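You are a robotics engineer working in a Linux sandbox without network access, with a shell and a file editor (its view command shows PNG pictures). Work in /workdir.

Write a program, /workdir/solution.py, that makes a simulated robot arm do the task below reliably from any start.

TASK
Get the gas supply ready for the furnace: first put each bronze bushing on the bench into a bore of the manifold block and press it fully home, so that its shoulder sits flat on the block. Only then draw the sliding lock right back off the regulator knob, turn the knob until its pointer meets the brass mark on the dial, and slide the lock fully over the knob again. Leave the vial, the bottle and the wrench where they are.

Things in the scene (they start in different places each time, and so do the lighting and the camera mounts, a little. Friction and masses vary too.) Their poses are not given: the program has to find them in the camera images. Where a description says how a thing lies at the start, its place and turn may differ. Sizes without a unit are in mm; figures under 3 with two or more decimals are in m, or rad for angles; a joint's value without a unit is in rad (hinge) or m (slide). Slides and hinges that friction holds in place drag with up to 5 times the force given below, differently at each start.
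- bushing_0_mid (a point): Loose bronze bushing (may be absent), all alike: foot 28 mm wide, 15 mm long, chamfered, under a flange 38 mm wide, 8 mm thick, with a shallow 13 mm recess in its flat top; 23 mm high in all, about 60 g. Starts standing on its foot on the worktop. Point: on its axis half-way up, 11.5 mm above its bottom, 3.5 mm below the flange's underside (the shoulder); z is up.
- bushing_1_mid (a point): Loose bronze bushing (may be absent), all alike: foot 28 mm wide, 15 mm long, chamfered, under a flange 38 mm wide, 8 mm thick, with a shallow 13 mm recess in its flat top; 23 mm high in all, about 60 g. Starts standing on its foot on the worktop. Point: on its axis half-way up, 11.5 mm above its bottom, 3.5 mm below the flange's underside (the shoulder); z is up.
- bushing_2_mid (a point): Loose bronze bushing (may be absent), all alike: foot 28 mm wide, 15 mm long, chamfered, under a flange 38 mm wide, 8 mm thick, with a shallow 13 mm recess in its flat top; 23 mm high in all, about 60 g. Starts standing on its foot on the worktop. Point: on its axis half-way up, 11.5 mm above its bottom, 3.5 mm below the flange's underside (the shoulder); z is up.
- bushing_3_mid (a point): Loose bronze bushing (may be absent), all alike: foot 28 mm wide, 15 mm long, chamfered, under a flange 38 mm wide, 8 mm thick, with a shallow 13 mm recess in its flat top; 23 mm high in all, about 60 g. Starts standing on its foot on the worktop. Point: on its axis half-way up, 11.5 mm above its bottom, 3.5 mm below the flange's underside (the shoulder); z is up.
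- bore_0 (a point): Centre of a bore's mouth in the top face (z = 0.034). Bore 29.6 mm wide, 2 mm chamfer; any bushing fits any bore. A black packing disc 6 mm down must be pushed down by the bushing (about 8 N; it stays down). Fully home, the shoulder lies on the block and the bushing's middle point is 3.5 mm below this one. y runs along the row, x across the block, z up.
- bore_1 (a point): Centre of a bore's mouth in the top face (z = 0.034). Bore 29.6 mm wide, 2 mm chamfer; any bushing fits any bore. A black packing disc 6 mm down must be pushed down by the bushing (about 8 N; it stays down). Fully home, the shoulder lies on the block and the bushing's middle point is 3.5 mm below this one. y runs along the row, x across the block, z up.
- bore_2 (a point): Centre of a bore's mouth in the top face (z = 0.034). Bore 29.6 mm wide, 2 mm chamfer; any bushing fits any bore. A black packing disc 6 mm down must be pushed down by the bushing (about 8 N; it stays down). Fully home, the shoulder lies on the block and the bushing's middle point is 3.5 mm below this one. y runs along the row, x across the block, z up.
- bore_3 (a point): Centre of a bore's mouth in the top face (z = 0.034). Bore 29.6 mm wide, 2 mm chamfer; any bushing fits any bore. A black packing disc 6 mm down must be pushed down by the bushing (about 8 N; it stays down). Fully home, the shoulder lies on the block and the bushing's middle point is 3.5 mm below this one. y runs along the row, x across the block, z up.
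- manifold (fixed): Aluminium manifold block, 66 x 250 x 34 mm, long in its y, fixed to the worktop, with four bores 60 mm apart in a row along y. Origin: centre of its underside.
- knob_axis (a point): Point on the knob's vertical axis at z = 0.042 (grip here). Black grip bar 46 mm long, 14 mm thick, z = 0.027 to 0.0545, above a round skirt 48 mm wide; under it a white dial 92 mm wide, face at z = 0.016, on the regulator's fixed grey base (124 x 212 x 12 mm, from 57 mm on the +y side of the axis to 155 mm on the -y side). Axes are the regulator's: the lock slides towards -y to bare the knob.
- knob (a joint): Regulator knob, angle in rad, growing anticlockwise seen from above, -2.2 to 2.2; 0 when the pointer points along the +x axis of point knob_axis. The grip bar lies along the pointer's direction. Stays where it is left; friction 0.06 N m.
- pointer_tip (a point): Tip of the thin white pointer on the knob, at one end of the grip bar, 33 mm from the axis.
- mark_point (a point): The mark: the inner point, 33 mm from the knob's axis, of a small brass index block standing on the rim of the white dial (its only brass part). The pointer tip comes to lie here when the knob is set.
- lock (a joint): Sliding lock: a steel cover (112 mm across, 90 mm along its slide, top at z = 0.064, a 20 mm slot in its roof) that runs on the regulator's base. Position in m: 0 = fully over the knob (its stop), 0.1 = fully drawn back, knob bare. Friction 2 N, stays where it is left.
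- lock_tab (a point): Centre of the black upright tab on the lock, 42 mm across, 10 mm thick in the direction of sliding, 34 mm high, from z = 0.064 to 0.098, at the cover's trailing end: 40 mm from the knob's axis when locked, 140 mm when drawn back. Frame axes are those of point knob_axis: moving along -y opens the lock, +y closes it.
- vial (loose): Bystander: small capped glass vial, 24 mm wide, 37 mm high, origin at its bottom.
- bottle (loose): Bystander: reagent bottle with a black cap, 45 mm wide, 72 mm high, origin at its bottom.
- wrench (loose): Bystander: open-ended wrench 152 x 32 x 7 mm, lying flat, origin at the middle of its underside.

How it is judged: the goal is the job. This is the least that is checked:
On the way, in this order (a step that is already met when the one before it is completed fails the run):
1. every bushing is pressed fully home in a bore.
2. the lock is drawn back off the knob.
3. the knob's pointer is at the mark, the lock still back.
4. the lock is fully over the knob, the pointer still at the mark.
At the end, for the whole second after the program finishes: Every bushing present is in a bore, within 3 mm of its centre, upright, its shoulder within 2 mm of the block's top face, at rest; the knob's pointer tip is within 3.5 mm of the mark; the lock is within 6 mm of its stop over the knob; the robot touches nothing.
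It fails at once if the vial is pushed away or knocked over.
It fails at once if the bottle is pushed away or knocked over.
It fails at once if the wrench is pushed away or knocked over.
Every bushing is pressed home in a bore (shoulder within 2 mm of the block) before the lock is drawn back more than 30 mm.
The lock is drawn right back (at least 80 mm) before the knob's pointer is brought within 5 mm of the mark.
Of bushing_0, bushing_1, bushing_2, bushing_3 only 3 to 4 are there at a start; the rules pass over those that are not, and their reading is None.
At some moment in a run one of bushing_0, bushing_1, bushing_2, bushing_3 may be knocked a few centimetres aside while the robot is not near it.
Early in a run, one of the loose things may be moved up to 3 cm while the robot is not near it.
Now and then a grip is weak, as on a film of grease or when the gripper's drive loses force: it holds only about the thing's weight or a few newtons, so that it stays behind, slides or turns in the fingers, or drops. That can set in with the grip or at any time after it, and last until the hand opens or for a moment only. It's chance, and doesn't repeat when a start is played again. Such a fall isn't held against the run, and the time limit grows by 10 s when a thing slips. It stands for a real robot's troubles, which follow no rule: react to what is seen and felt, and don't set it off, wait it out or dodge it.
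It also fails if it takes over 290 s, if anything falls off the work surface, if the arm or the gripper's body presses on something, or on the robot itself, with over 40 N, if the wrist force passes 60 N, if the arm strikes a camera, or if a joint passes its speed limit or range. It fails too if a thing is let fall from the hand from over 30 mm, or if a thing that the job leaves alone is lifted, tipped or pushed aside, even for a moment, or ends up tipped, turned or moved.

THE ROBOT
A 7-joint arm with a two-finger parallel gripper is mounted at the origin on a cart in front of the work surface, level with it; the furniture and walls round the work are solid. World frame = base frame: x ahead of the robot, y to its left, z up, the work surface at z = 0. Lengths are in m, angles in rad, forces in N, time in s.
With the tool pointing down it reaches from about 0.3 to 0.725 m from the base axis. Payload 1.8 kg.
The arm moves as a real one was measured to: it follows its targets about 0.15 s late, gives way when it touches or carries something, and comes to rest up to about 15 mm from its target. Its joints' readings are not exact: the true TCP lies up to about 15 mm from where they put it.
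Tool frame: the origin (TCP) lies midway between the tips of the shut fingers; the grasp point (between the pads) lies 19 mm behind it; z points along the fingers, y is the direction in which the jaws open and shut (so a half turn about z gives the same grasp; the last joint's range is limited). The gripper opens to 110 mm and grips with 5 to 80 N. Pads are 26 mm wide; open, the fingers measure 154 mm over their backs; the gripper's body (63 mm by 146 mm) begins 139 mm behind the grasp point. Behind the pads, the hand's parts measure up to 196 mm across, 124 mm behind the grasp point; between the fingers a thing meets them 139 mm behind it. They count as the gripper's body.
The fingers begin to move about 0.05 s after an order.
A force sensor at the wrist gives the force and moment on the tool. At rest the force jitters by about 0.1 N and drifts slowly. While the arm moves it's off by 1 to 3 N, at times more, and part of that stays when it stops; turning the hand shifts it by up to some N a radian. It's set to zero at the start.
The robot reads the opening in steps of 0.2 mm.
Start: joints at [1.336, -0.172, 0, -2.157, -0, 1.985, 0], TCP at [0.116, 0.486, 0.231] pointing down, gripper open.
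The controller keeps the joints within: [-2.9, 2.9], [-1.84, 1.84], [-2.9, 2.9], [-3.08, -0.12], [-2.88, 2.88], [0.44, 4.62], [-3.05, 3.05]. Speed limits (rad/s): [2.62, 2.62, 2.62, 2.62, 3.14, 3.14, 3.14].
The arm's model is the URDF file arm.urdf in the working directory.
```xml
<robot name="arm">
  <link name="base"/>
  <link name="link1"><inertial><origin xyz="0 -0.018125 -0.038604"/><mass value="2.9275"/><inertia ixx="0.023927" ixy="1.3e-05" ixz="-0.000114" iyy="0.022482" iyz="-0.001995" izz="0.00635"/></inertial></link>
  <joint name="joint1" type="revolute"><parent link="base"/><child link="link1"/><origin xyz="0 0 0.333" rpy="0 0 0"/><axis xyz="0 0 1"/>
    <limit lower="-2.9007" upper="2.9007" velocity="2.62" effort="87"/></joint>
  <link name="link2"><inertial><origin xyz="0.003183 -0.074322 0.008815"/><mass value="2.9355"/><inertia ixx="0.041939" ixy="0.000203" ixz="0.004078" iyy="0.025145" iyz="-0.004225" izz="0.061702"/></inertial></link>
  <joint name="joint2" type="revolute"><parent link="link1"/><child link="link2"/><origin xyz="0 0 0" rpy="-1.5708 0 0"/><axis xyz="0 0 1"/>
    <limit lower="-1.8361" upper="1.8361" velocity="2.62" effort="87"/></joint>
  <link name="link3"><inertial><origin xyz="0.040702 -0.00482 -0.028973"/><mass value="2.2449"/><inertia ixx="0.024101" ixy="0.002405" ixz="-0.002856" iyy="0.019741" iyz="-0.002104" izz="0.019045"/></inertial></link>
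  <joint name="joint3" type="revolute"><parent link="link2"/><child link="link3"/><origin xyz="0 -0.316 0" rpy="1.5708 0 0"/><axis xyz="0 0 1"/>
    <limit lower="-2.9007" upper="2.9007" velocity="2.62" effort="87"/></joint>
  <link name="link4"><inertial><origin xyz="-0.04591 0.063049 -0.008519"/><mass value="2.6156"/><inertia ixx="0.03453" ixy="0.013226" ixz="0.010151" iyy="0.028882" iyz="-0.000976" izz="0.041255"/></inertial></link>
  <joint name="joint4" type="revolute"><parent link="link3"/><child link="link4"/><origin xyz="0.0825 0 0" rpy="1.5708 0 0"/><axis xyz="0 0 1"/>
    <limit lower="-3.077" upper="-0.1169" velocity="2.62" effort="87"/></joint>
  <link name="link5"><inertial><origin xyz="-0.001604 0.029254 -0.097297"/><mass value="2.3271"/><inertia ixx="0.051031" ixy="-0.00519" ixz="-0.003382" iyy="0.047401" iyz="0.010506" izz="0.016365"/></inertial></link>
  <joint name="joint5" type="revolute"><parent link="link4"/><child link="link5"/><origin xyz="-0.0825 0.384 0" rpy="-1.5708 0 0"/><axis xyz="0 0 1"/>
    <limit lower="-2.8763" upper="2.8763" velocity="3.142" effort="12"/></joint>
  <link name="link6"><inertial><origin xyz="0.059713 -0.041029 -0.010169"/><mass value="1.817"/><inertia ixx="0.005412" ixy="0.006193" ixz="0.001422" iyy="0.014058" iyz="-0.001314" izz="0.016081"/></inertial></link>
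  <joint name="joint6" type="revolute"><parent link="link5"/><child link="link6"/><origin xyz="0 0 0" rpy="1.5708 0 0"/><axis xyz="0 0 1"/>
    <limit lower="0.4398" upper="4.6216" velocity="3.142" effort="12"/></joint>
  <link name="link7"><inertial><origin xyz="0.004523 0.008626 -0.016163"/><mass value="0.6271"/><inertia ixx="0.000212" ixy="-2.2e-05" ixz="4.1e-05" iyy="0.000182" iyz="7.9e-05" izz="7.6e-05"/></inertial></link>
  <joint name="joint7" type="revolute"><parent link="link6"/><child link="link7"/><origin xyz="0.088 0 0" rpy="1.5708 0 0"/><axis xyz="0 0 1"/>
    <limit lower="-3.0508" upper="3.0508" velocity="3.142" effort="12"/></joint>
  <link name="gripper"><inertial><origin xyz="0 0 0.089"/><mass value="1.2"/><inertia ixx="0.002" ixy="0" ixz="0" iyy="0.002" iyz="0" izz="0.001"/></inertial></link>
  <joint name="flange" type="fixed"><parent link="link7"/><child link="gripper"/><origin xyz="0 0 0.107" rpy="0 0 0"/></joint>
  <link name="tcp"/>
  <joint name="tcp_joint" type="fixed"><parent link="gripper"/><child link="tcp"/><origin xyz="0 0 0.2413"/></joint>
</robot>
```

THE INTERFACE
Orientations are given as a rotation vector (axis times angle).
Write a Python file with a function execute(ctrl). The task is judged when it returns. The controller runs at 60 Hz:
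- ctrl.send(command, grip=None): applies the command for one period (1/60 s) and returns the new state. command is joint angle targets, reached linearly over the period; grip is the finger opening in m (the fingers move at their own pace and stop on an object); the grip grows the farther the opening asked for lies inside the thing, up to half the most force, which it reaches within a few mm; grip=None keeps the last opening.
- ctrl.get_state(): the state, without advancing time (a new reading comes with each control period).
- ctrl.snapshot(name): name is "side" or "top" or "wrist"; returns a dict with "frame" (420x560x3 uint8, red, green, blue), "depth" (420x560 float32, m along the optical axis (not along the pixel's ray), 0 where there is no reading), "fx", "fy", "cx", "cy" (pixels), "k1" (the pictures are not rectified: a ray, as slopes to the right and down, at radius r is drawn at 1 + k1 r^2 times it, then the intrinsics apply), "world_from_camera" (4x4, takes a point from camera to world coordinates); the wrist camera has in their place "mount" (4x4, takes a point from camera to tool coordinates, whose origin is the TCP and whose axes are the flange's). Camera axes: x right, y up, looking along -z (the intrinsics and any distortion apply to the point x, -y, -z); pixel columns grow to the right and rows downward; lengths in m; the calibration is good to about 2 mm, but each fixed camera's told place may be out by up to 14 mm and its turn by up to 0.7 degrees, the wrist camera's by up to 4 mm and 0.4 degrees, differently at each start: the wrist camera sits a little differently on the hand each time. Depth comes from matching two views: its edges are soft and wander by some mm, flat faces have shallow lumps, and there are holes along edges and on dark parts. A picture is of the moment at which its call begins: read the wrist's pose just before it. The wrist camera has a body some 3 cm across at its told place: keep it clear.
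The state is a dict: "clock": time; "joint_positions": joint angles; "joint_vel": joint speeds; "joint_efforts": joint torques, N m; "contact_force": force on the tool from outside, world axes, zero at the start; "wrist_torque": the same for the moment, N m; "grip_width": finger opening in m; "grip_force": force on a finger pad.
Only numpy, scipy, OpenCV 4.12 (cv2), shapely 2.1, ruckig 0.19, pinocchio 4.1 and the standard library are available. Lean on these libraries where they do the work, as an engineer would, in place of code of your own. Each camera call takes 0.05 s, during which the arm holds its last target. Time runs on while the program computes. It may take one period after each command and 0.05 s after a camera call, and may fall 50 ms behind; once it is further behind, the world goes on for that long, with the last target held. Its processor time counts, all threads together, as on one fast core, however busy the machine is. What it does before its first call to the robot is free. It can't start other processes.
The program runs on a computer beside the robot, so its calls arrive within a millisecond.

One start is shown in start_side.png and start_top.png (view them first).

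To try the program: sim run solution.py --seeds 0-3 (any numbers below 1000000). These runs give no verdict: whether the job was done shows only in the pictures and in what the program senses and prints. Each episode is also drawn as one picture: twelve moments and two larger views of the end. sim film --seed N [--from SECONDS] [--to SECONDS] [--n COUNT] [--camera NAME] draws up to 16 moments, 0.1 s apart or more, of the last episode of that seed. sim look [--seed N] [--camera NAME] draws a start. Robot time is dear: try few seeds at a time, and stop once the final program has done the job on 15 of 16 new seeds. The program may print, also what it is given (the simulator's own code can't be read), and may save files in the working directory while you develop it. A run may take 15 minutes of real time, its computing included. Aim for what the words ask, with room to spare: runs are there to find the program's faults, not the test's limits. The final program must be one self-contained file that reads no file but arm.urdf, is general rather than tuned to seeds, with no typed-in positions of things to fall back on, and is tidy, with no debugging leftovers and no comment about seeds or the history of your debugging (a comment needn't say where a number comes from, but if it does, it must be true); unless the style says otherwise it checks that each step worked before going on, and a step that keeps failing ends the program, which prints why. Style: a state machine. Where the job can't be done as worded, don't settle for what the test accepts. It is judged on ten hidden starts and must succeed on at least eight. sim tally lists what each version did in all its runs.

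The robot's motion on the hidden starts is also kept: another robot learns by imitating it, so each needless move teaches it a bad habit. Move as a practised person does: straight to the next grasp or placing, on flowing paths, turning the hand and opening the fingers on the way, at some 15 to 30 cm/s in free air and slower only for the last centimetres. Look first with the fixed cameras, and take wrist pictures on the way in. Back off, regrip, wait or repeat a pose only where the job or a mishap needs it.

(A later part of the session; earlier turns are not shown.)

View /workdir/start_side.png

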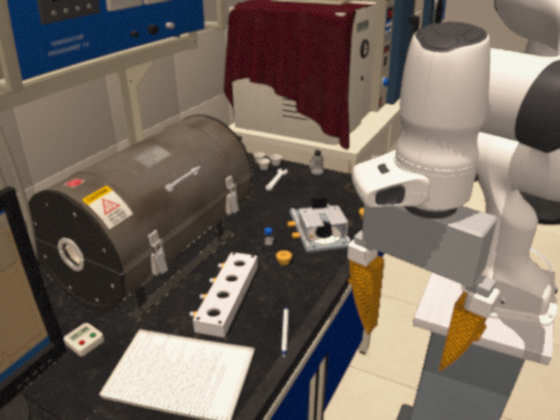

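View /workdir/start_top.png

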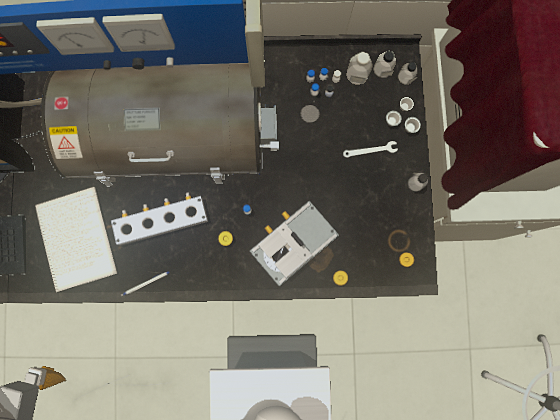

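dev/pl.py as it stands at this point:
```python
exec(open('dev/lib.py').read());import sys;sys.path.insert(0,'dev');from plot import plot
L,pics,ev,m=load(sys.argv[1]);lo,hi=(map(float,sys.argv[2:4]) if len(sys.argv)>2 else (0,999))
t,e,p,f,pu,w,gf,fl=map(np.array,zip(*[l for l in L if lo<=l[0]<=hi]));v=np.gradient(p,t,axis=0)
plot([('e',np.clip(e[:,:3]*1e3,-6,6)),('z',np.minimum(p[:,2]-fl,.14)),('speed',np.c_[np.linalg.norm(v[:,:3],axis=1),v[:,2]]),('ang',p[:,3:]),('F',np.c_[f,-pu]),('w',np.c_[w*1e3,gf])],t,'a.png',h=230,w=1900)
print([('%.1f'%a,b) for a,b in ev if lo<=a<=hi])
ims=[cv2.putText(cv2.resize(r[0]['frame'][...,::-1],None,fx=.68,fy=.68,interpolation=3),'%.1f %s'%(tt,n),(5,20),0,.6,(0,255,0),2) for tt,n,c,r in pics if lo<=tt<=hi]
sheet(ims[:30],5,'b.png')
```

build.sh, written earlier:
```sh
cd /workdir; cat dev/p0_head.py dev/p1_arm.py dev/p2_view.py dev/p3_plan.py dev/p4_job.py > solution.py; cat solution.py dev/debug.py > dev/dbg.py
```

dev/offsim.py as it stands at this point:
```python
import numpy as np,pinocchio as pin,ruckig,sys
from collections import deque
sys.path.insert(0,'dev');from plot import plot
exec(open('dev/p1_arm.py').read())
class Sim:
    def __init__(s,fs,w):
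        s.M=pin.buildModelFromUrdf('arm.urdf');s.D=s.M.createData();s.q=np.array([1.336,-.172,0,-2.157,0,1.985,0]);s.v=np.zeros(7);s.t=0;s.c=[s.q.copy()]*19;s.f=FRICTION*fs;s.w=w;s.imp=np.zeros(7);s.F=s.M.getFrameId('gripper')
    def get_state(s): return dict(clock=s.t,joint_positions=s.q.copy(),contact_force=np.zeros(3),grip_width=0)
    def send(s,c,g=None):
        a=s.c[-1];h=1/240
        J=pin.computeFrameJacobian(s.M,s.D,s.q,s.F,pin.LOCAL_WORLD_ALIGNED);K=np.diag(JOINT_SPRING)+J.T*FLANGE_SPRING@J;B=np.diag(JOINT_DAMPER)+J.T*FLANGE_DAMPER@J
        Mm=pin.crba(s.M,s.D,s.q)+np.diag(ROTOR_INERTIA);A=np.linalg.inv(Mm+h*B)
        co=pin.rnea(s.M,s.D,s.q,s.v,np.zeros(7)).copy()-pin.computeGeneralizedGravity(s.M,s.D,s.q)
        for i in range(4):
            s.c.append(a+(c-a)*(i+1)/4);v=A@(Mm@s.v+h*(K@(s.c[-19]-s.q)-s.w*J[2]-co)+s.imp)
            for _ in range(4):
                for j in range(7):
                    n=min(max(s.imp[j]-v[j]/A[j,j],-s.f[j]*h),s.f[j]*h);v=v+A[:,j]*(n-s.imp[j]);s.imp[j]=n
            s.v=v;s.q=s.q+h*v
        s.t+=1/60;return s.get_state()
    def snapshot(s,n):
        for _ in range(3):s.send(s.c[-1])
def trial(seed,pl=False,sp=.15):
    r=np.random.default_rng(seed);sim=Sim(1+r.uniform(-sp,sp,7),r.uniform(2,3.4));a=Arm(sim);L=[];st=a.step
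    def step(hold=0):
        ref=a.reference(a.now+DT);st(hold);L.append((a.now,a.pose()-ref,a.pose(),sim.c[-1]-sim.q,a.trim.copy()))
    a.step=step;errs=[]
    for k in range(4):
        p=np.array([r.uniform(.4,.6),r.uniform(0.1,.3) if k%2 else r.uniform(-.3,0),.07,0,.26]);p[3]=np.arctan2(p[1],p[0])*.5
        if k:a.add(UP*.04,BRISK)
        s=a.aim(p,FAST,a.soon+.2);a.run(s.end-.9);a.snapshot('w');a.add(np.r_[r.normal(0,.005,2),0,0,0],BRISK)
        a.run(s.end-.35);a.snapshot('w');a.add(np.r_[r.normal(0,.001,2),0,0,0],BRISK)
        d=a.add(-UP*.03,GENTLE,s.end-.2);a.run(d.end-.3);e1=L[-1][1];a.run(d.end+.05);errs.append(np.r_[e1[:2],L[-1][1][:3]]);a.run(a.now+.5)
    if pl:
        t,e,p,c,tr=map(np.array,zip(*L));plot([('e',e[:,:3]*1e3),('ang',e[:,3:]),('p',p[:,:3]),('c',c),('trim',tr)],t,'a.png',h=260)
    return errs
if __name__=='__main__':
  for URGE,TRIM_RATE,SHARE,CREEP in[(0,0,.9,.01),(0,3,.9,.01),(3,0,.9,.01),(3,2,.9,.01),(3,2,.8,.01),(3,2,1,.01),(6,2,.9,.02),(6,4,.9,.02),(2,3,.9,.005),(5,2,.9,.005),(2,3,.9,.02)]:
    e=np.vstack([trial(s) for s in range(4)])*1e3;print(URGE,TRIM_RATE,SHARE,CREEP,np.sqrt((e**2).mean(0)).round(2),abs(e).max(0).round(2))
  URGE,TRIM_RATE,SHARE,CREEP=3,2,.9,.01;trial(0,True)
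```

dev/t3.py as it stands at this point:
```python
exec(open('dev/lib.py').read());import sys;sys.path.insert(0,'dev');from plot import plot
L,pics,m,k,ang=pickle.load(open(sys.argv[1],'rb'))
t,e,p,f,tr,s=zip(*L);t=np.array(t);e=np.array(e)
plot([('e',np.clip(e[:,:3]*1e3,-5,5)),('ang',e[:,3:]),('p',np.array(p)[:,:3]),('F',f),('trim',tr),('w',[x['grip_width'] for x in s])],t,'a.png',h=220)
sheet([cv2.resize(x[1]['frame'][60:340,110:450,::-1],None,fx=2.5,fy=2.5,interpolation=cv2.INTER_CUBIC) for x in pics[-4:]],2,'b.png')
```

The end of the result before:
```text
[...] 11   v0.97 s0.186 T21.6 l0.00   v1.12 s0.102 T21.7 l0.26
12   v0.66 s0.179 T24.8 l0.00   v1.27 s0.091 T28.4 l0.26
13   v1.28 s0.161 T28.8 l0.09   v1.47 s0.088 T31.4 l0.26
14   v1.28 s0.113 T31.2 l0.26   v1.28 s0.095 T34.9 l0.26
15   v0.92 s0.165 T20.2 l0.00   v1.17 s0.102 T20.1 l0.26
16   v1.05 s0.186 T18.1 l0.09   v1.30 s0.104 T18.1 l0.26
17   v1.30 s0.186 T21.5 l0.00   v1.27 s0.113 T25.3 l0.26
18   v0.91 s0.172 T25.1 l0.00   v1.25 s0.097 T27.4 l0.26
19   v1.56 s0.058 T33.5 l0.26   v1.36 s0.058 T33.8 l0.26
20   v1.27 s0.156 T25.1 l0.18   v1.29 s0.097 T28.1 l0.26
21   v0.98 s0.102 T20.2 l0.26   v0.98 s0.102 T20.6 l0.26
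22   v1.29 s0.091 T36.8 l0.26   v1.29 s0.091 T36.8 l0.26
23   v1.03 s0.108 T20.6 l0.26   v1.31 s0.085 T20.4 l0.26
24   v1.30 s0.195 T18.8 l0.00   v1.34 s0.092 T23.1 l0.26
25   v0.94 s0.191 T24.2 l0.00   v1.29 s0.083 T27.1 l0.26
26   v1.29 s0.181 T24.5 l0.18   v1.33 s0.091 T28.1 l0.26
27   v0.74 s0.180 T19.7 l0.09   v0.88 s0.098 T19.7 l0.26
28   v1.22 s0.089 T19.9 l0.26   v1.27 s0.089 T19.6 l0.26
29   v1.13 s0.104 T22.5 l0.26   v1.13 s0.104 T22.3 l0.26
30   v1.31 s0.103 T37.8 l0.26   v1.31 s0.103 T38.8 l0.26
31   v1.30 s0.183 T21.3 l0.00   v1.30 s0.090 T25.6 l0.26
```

```bash
cd /workdir && cat > dev/t_ik2.py <<'E'
__name__='x';exec(open('dev/t_ik.py').read())
d=pickle.load(open('data/s25.pkl','rb'));j=Job(C(d));j.survey();j.loose=[];q0=j.arm.q_plan;o0=j.arm.origin
for lean in(.26,.33):
  print(lean)
  for x in(.37,.40,.44,.48):
    row=[]
    for y in(.05,-.05,-.15,-.25,-.35):
        j.arm.q_plan=q0;j.arm.origin=o0;j.furnish();xy=np.array([x,y])
        try:
            p=j.best_pose(xy,.016,PICK_OPENING,np.arctan2(y,x)/2,lean);a=go(j,p,PICK_OPENING)
            b=go(j,j.best_pose(j.block_bores[0 if lean>.3 else 3],.035,RELEASE_OPENING,0,lean),.038,.016);c=go(j,p,PICK_OPENING)
            row.append('%.1f/%.1f/%.1f y%.1f'%(a[0],b[0],c[0],p[3]))
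        except GiveUp:row.append('unreachable')
    print(x,*row,sep='   ')
E
python3 dev/t_ik2.py
```

```text
0.26
0.37   0.8/1.6/1.1 y-0.6   1.0/1.4/1.3 y0.6   0.8/1.3/1.3 y-0.1   0.8/1.3/1.3 y-0.3   0.7/1.2/1.3 y-0.4
0.4   0.8/1.1/1.3 y0.4   0.8/1.5/1.3 y0.3   0.8/1.3/1.3 y-0.2   0.7/1.3/1.3 y-0.3   0.7/1.2/1.3 y-0.4
0.44   1.0/1.3/1.3 y1.1   0.9/1.5/1.3 y0.8   0.7/1.3/1.3 y-0.2   0.7/1.3/1.3 y-0.3   0.7/1.2/1.3 y-0.3
0.48   0.7/1.5/1.2 y-0.3   0.7/1.4/1.2 y-0.8   0.7/1.3/1.3 y-0.2   0.7/1.3/1.3 y-0.2   0.7/1.2/1.3 y-0.3
0.33
0.37   0.8/1.5/1.3 y-0.6   1.2/1.1/0.9 y0.6   1.3/1.0/1.3 y0.0   1.1/1.7/1.2 y-0.3   0.8/0.9/0.9 y-0.4
0.4   1.4/1.6/1.4 y0.5   1.3/1.7/1.3 y0.2   1.2/1.3/1.3 y-0.2   0.9/1.0/1.2 y-0.3   0.7/0.9/1.0 y-0.4
0.44   1.1/0.9/0.9 y1.1   1.0/0.7/0.7 y0.8   1.0/1.3/1.3 y-0.2   0.8/1.2/1.2 y-0.3   0.7/0.9/1.0 y-0.3
0.48   0.7/1.5/1.3 y-0.4   0.7/1.5/1.3 y-0.8   0.7/1.3/1.3 y-0.2   0.7/1.2/1.2 y-0.2   0.7/0.9/0.9 y-0.3
```

```bash
cd /workdir && sh dev/build.sh && cat > dev/bias.py <<'E'

def HOOK(j):
    f=j.line_up
    def line_up(v):
        p=f(v);n=len(j.seated);k=j.failures["bushing caught on the bore's rim"]
        b=[(0,0),(0,.0028),(-.0025,0),(.007,0)][n] if n<3 or not j.__dict__.setdefault('k0',k)<k else (0,0)
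        return None if p is None else p+moved(b)
    j.line_up=line_up
E
cat dev/dbg.py dev/bias.py > dev/dbg_bias.py; sim run dev/dbg_bias.py --seeds 100 | tee o.txt; python3 dev/pl.py 31839 5 40
```

View /workdir/a.png

```text
seed 100: ran (51.6 s, 0.32 s of it while the program computed)
  peaks (forces smoothed over 0.04 s; joint_speed as a share of its limit): {'wrist_N': 18.65, 'joint_speed': 0.44}
  printed:
    8.1 s: bushing 1 of 4 is home, shoulder gap -0.3 mm.
      8.2 seat bore 3 proud -0.3 hang 19.0 lean 0.0 w 31.5 maxF 18 lat 3
      10.0 big correction pick [-0.0063 -0.0108 -0.0021  0.    ]
      grip True 0.032490000000000005 19.37904668971896
    15.4 s: bushing is not fully home.
      15.4 seat bore 2 proud 1.4 hang 16.5 lean 0.0 w 31.5 maxF 20 lat 4
    17.7 s: bushing 2 of 4 is home, shoulder gap -0.2 mm.
      17.7 seat bore 2 proud -0.2 hang 16.5 lean 0.0 w 16.1 maxF 18 lat 3
      19.9 big correction pick [-0.0089 -0.015  -0.0014  0.    ]
      grip True 0.032490000000000005 16.163808926939964
    25.7 s: bushing 3 of 4 is home, shoulder gap 0.1 mm.
      25.8 seat bore 1 proud 0.1 hang 17.7 lean 0.0 w 31.5 maxF 19 lat 4
      28.2 big correction LAG 0.07 [-0.0076 -0.0114  0.0014  0.    ]
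      grip True 0.032490000000000005 16.125880577601492
      31.4 big correction carry [ 0.0128 -0.0006 -0.0018  0.    ]
    33.5 s: bushing caught on the bore's rim.
    36.6 s: bushing 4 of 4 is home, shoulder gap -0.2 mm.
      36.6 seat bore 0 proud -0.2 hang 18.7 lean 0.26 w 31.5 maxF 18 lat 4
      38.3 big correction open_lock [-0.0063 -0.0128  0.0012  0.    ]
      41.3 open_lock 100.0
      knob from -0.96 to 0.25 0.0 [0. 0.]
    46.1 s: pointer is 0.9 mm from the mark.
      46.1 knob pointer 0.218 mark 0.245
    49.7 s: lock is at its stop, seen at -0.7 mm.
      50.2 close_lock -0.7
    50.2 s: done.
      log 31839 trim 1.4 [(0.3583, 'LAG 0.23'), (25.8417, 'LAG 0.07')]
      last [1.  1.6 1.7 1.5 0.6] vmax [0.1  0.02 0.01 0.03 0.08 0.04 0.44] 42.36 turn_knob
seed 100 drawn, picture: /workdir/pics/film_74_100.png
1 run
[('6.5', 'insert'), ('8.0', 'check_seat'), ('8.2', 'pick'), ('11.5', 'carry'), ('13.6', 'insert'), ('15.3', 'check_seat'), ('15.4', 'press'), ('17.6', 'check_seat'), ('17.7', 'pick'), ('21.3', 'carry'), ('23.8', 'insert'), ('25.6', 'check_seat'), ('25.8', 'pick'), ('25.8', 'LAG 0.07'), ('29.6', 'carry'), ('32.3', 'insert'), ('34.5', 'carry'), ('34.8', 'insert'), ('36.5', 'check_seat'), ('36.6', 'open_lock')]
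```

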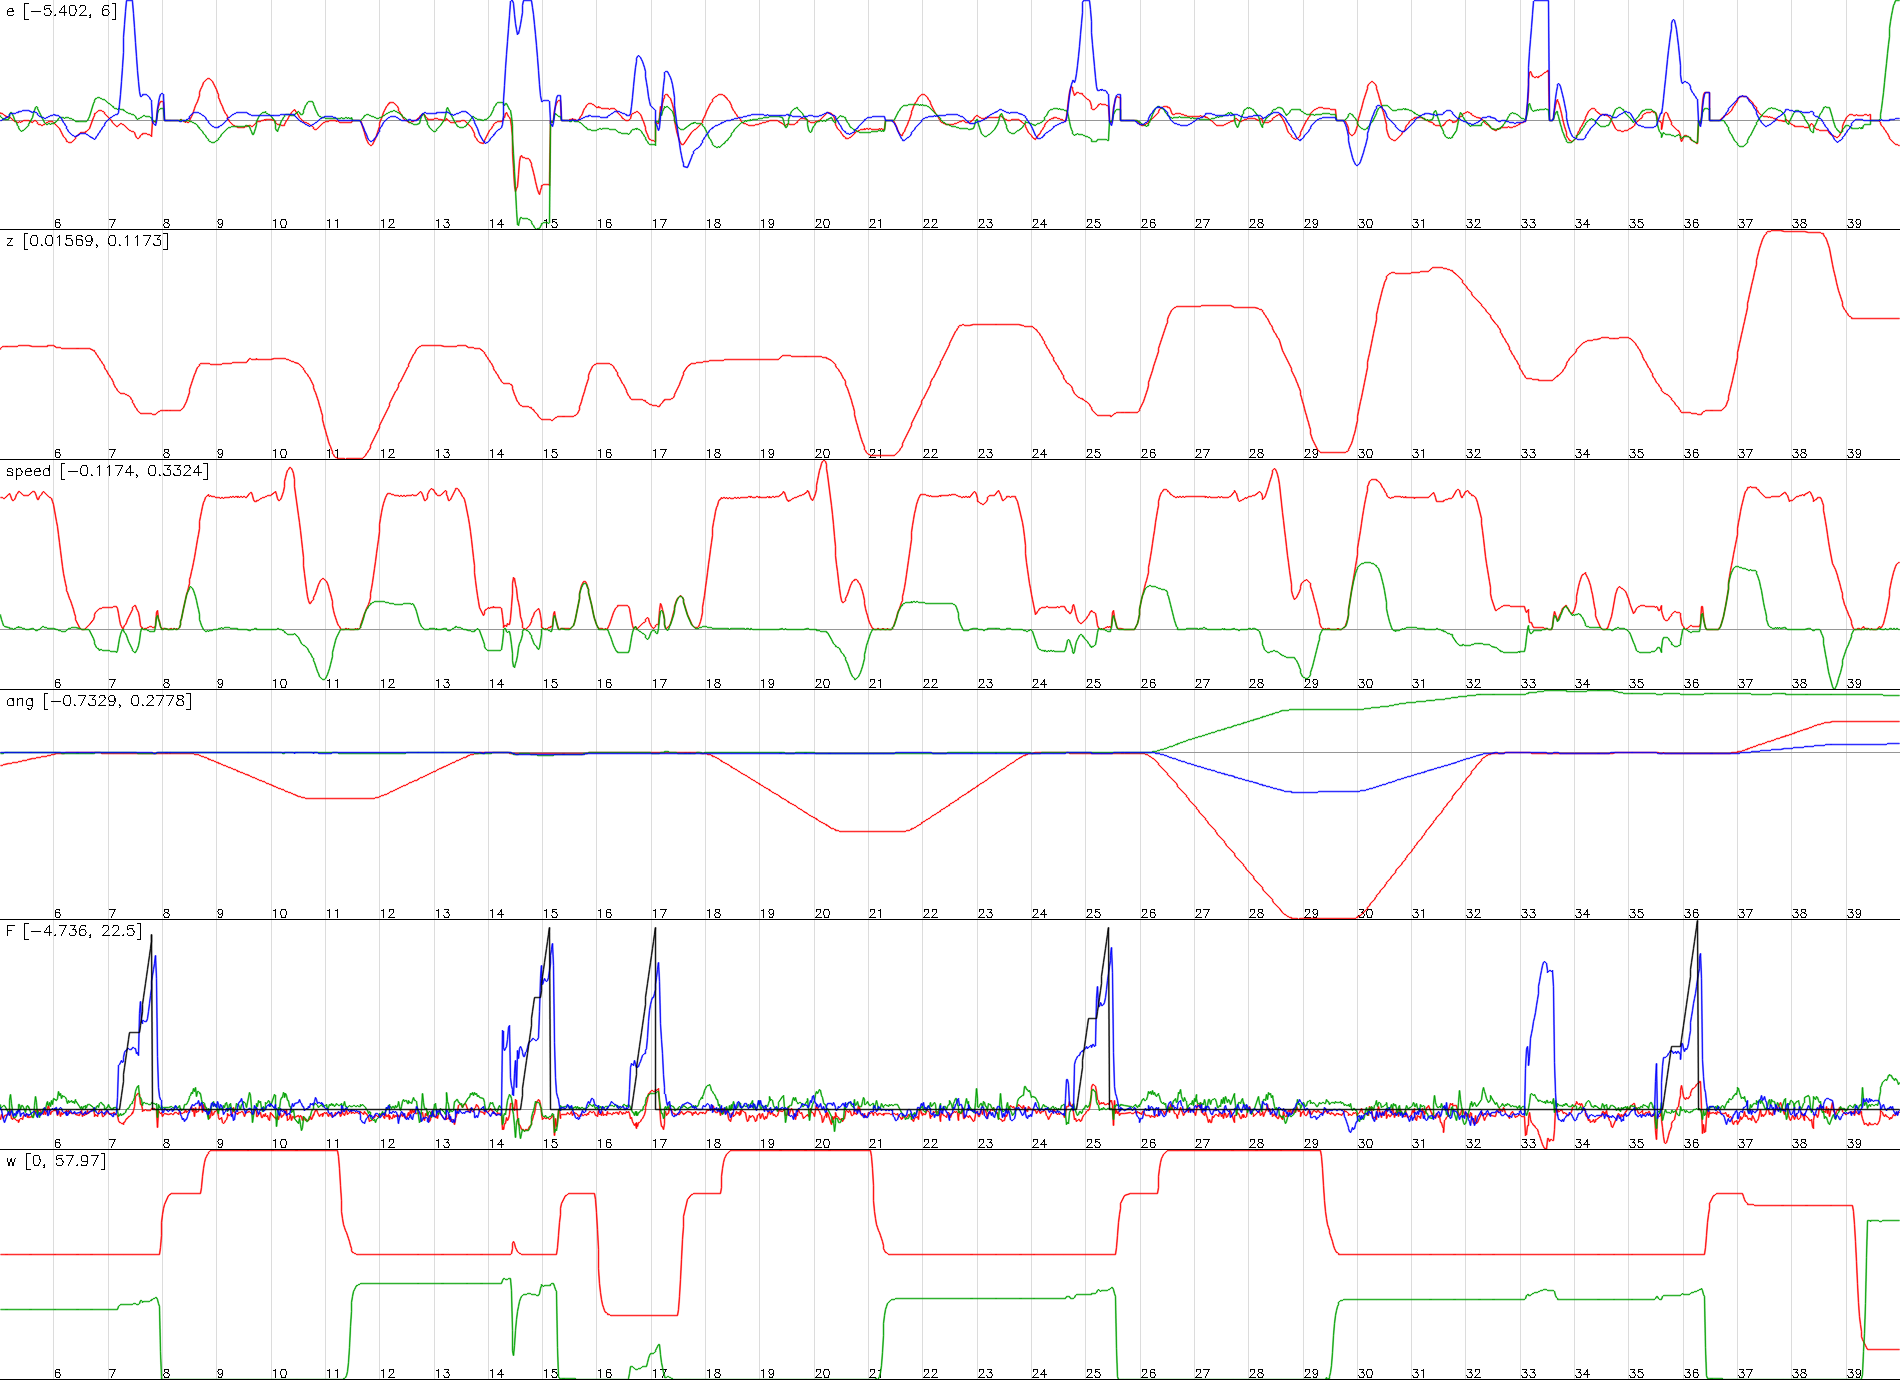

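```bash
cd /workdir && python3 - <<'E'
s=open('dev/p1_arm.py').read().rstrip('\n')+'\n\n\n';open('dev/p1_arm.py','w').write(s)
E
sh dev/build.sh; grep -n -B4 '^# -----' solution.py | sed -n 8,24p; awk 'length>120' solution.py; sim run solution.py --seeds 104-107
```

```text
40-    """The job cannot be finished; the message says why."""
41-
42-
43:# ---------------------------------------------------------------- arm
--
302-        self.state = self.ctrl.get_state()
303-        return shot, tool, width, speed
304-
305-
306:# ---------------------------------------------------------------- pictures
--
753-    centre, size, _ = cv2.minAreaRect(xy.astype(np.float32))
754-    return np.array(centre) if 0.6 < max(size) / TAB_SIZE[0] < 1.4 else None
755-
756-
757:# ---------------------------------------------------------------- free space
--
seed 104: ran (37.08 s, 0.28 s of it while the program computed)
  peaks (forces smoothed over 0.04 s; joint_speed as a share of its limit): {'wrist_N': 18.13, 'joint_speed': 0.41}
  printed:
    7.1 s: bushing 1 of 3 is home, shoulder gap -0.4 mm.
    13.7 s: bushing 2 of 3 is home, shoulder gap -0.3 mm.
    21.1 s: bushing 3 of 3 is home, shoulder gap -0.1 mm.
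    31.2 s: pointer is 0.4 mm from the mark.
    35.3 s: lock is at its stop, seen at -2.0 mm.
    35.8 s: done.
seed 105: ran (51.65 s, 0.38 s of it while the program computed)
  peaks (forces smoothed over 0.04 s; joint_speed as a share of its limit): {'wrist_N': 17.76, 'joint_speed': 0.46}
  printed:
    8.4 s: bushing 1 of 4 is home, shoulder gap -0.2 mm.
    16.0 s: bushing 2 of 4 is home, shoulder gap -0.3 mm.
    23.6 s: bushing 3 of 4 is home, shoulder gap -0.4 mm.
    27.8 s: bushing slipped out of the fingers.
    35.5 s: bushing 4 of 4 is home, shoulder gap -0.6 mm.
    46.0 s: pointer is 1.0 mm from the mark.
    49.8 s: lock is at its stop, seen at -0.9 mm.
    50.4 s: done.
seed 106: ran (41.05 s, 0.27 s of it while the program computed)
  peaks (forces smoothed over 0.04 s; joint_speed as a share of its limit): {'wrist_N': 18.12, 'joint_speed': 0.27}
  printed:
    7.3 s: bushing 1 of 3 is home, shoulder gap -0.3 mm.
    14.7 s: bushing 2 of 3 is home, shoulder gap -0.1 mm.
    22.1 s: bushing 3 of 3 is home, shoulder gap -0.5 mm.
    26.4 s: lock did not come right back.
    28.8 s: lock did not come right back.
    31.4 s: lock did not come right back.
    34.0 s: lock did not come right back.
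    36.5 s: lock did not come right back.
    39.8 s: gave up in state open_lock: lock did not come right back, 6 times.
seed 107: ran (36.77 s, 0.27 s of it while the program computed)
  peaks (forces smoothed over 0.04 s; joint_speed as a share of its limit): {'wrist_N': 18.09, 'joint_speed': 0.43}
  printed:
    6.8 s: bushing 1 of 3 is home, shoulder gap -0.3 mm.
    13.5 s: bushing 2 of 3 is home, shoulder gap -0.3 mm.
    21.0 s: bushing 3 of 3 is home, shoulder gap -0.3 mm.
    31.3 s: pointer is 0.2 mm from the mark.
    35.0 s: lock is at its stop, seen at -2.4 mm.
    35.5 s: done.
seed 104 drawn, picture: /workdir/pics/film_78_104.png
seed 105 drawn, picture: /workdir/pics/film_78_105.png
seed 106 drawn, picture: /workdir/pics/film_78_106.png
seed 107 drawn, picture: /workdir/pics/film_78_107.png
4 run
```

View /workdir/pics/film_78_106.png

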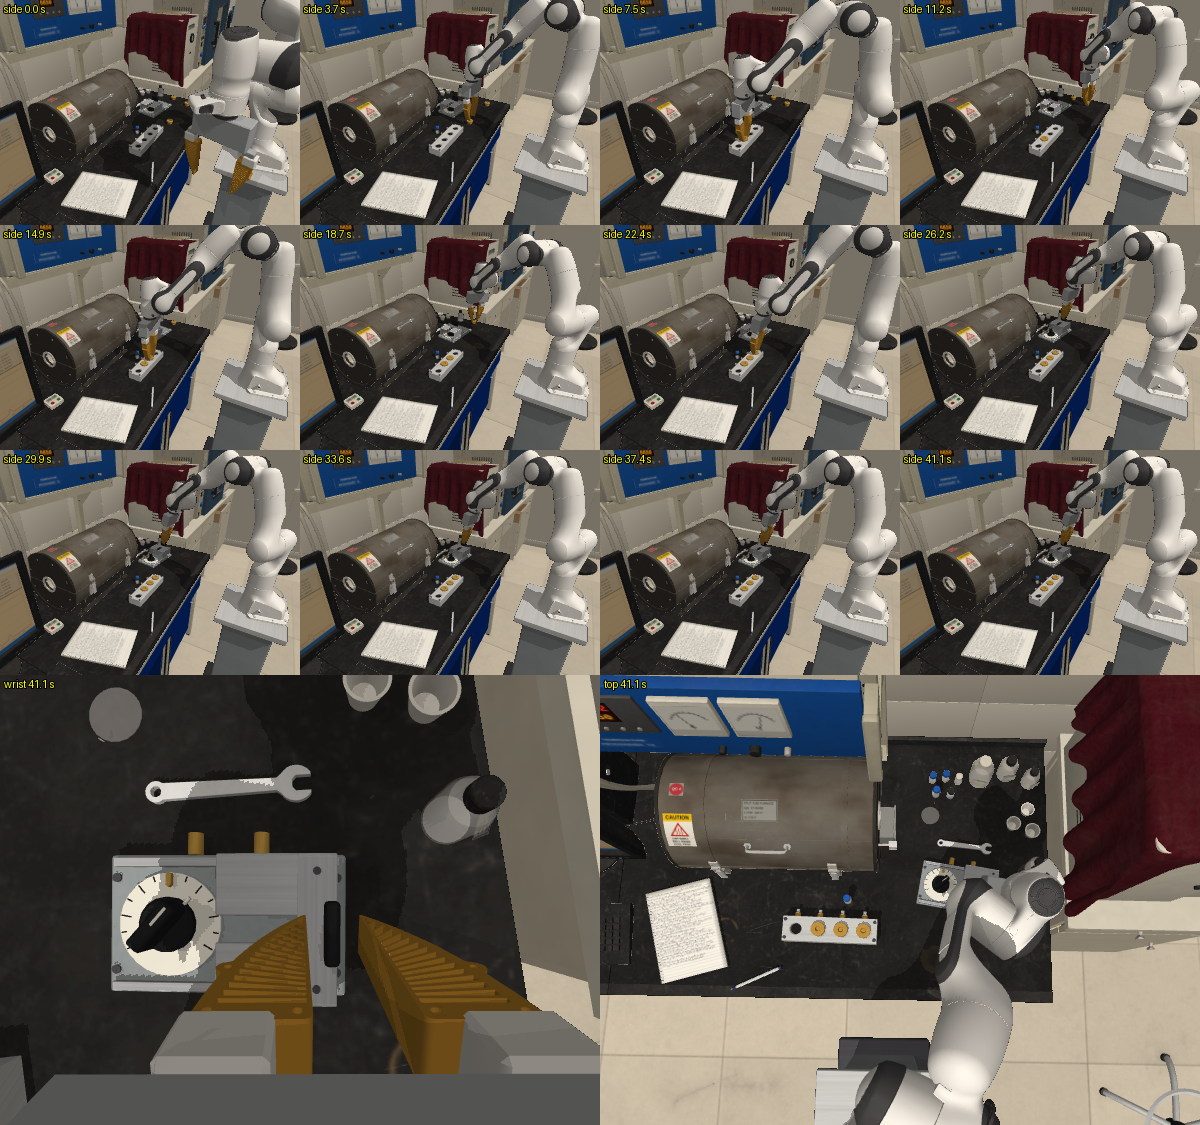

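```bash
cd /workdir && cat > dev/lock.py <<'E'

def HOOK(j):
    s=j.survey
    def survey():
        s();j.loose=[];j.registered=True;return j.open_lock
    j.survey=survey
    f=j.slide_lock
    def sl(p):
        r=f(p);print('felt',r,j.lock_position,'axis',j.axis,j.turn,'shift',j.shift);return r
    j.slide_lock=sl
    g=j.note_knob
    def nk(v):
        s0=j.shift;r=g(v);print('knob',r,s0,j.shift,j.pointer,j.mark,(j.axis + j.shift - v.tool[:2, 3]) @ j.slide - TAB_LOCKED);return r
    j.note_knob=nk
MOST_FAILURES=2
E
cat dev/dbg.py dev/lock.py > dev/dbg_lock.py; sim run dev/dbg_lock.py --seeds 106
```

```text
seed 106: ran (11.25 s, 0.22 s of it while the program computed)
  peaks (forces smoothed over 0.04 s; joint_speed as a share of its limit): {'wrist_N': 17.16, 'joint_speed': 0.27}
  printed:
    felt True 0.10046990247332517 axis [ 0.6383 -0.1717] -0.17079632679489531 shift [0.0108 0.004 ]
    knob False [0.0107 0.0054] [0.0107 0.0054] None None 0.10000784604843557
    6.8 s: lock did not come right back.
      6.8 open_lock 100.0
    felt True 0.10131398498759026 axis [ 0.6383 -0.1717] -0.17079632679489531 shift [0.0102 0.0035]
    knob False [0.0099 0.0052] [0.0099 0.0052] None None 0.10003359124420594
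    9.9 s: gave up in state open_lock: lock did not come right back, 2 times.
      log 16790 trim 0.0 [(0.3667, 'LAG 0.23')]
      last [] vmax [0.1  0.27 0.   0.21 0.04 0.07 0.02] 3.87 open_lock
seed 106 drawn, picture: /workdir/pics/film_79_106.png
1 run
```

```bash
cd /workdir && cat > dev/t_k.py <<'E'
exec(open('dev/lib.py').read())
L,pics,ev,m=load('16790')
p=[p for p in pics if p[0]<6.9][-1];v=mkview(p,m);g=np.array([0.6383,-0.1717])+[0.0107,0.0054]
print(v.bench,v.pose[:3,3],[ (r,find_dark_disc(v,g,r,SKIRT_RADIUS,SKIRT_BOTTOM,SKIRT_TOP)) for r in(.015,.03)])
k=4;im=cv2.resize(v.rgb[...,::-1],None,fx=k,fy=k,interpolation=2);draw(im,v,disc(g,[SKIRT_RADIUS],40),.022,k=k)
d=np.dstack([(v.paleness<1.6*v.bench)*255,v.unhidden*120,v.bronze*255]).astype(np.uint8);d=cv2.resize(d,None,fx=k,fy=k,interpolation=0)
sheet([x[130*k:330*k,60*k:300*k] for x in(im,d)],2)
E
python3 dev/t_k.py
```

View /workdir/a.png

```text
64.01748133061778 [ 0.6477 -0.2967  0.3099] [(0.015, None), (0.03, None)]
```

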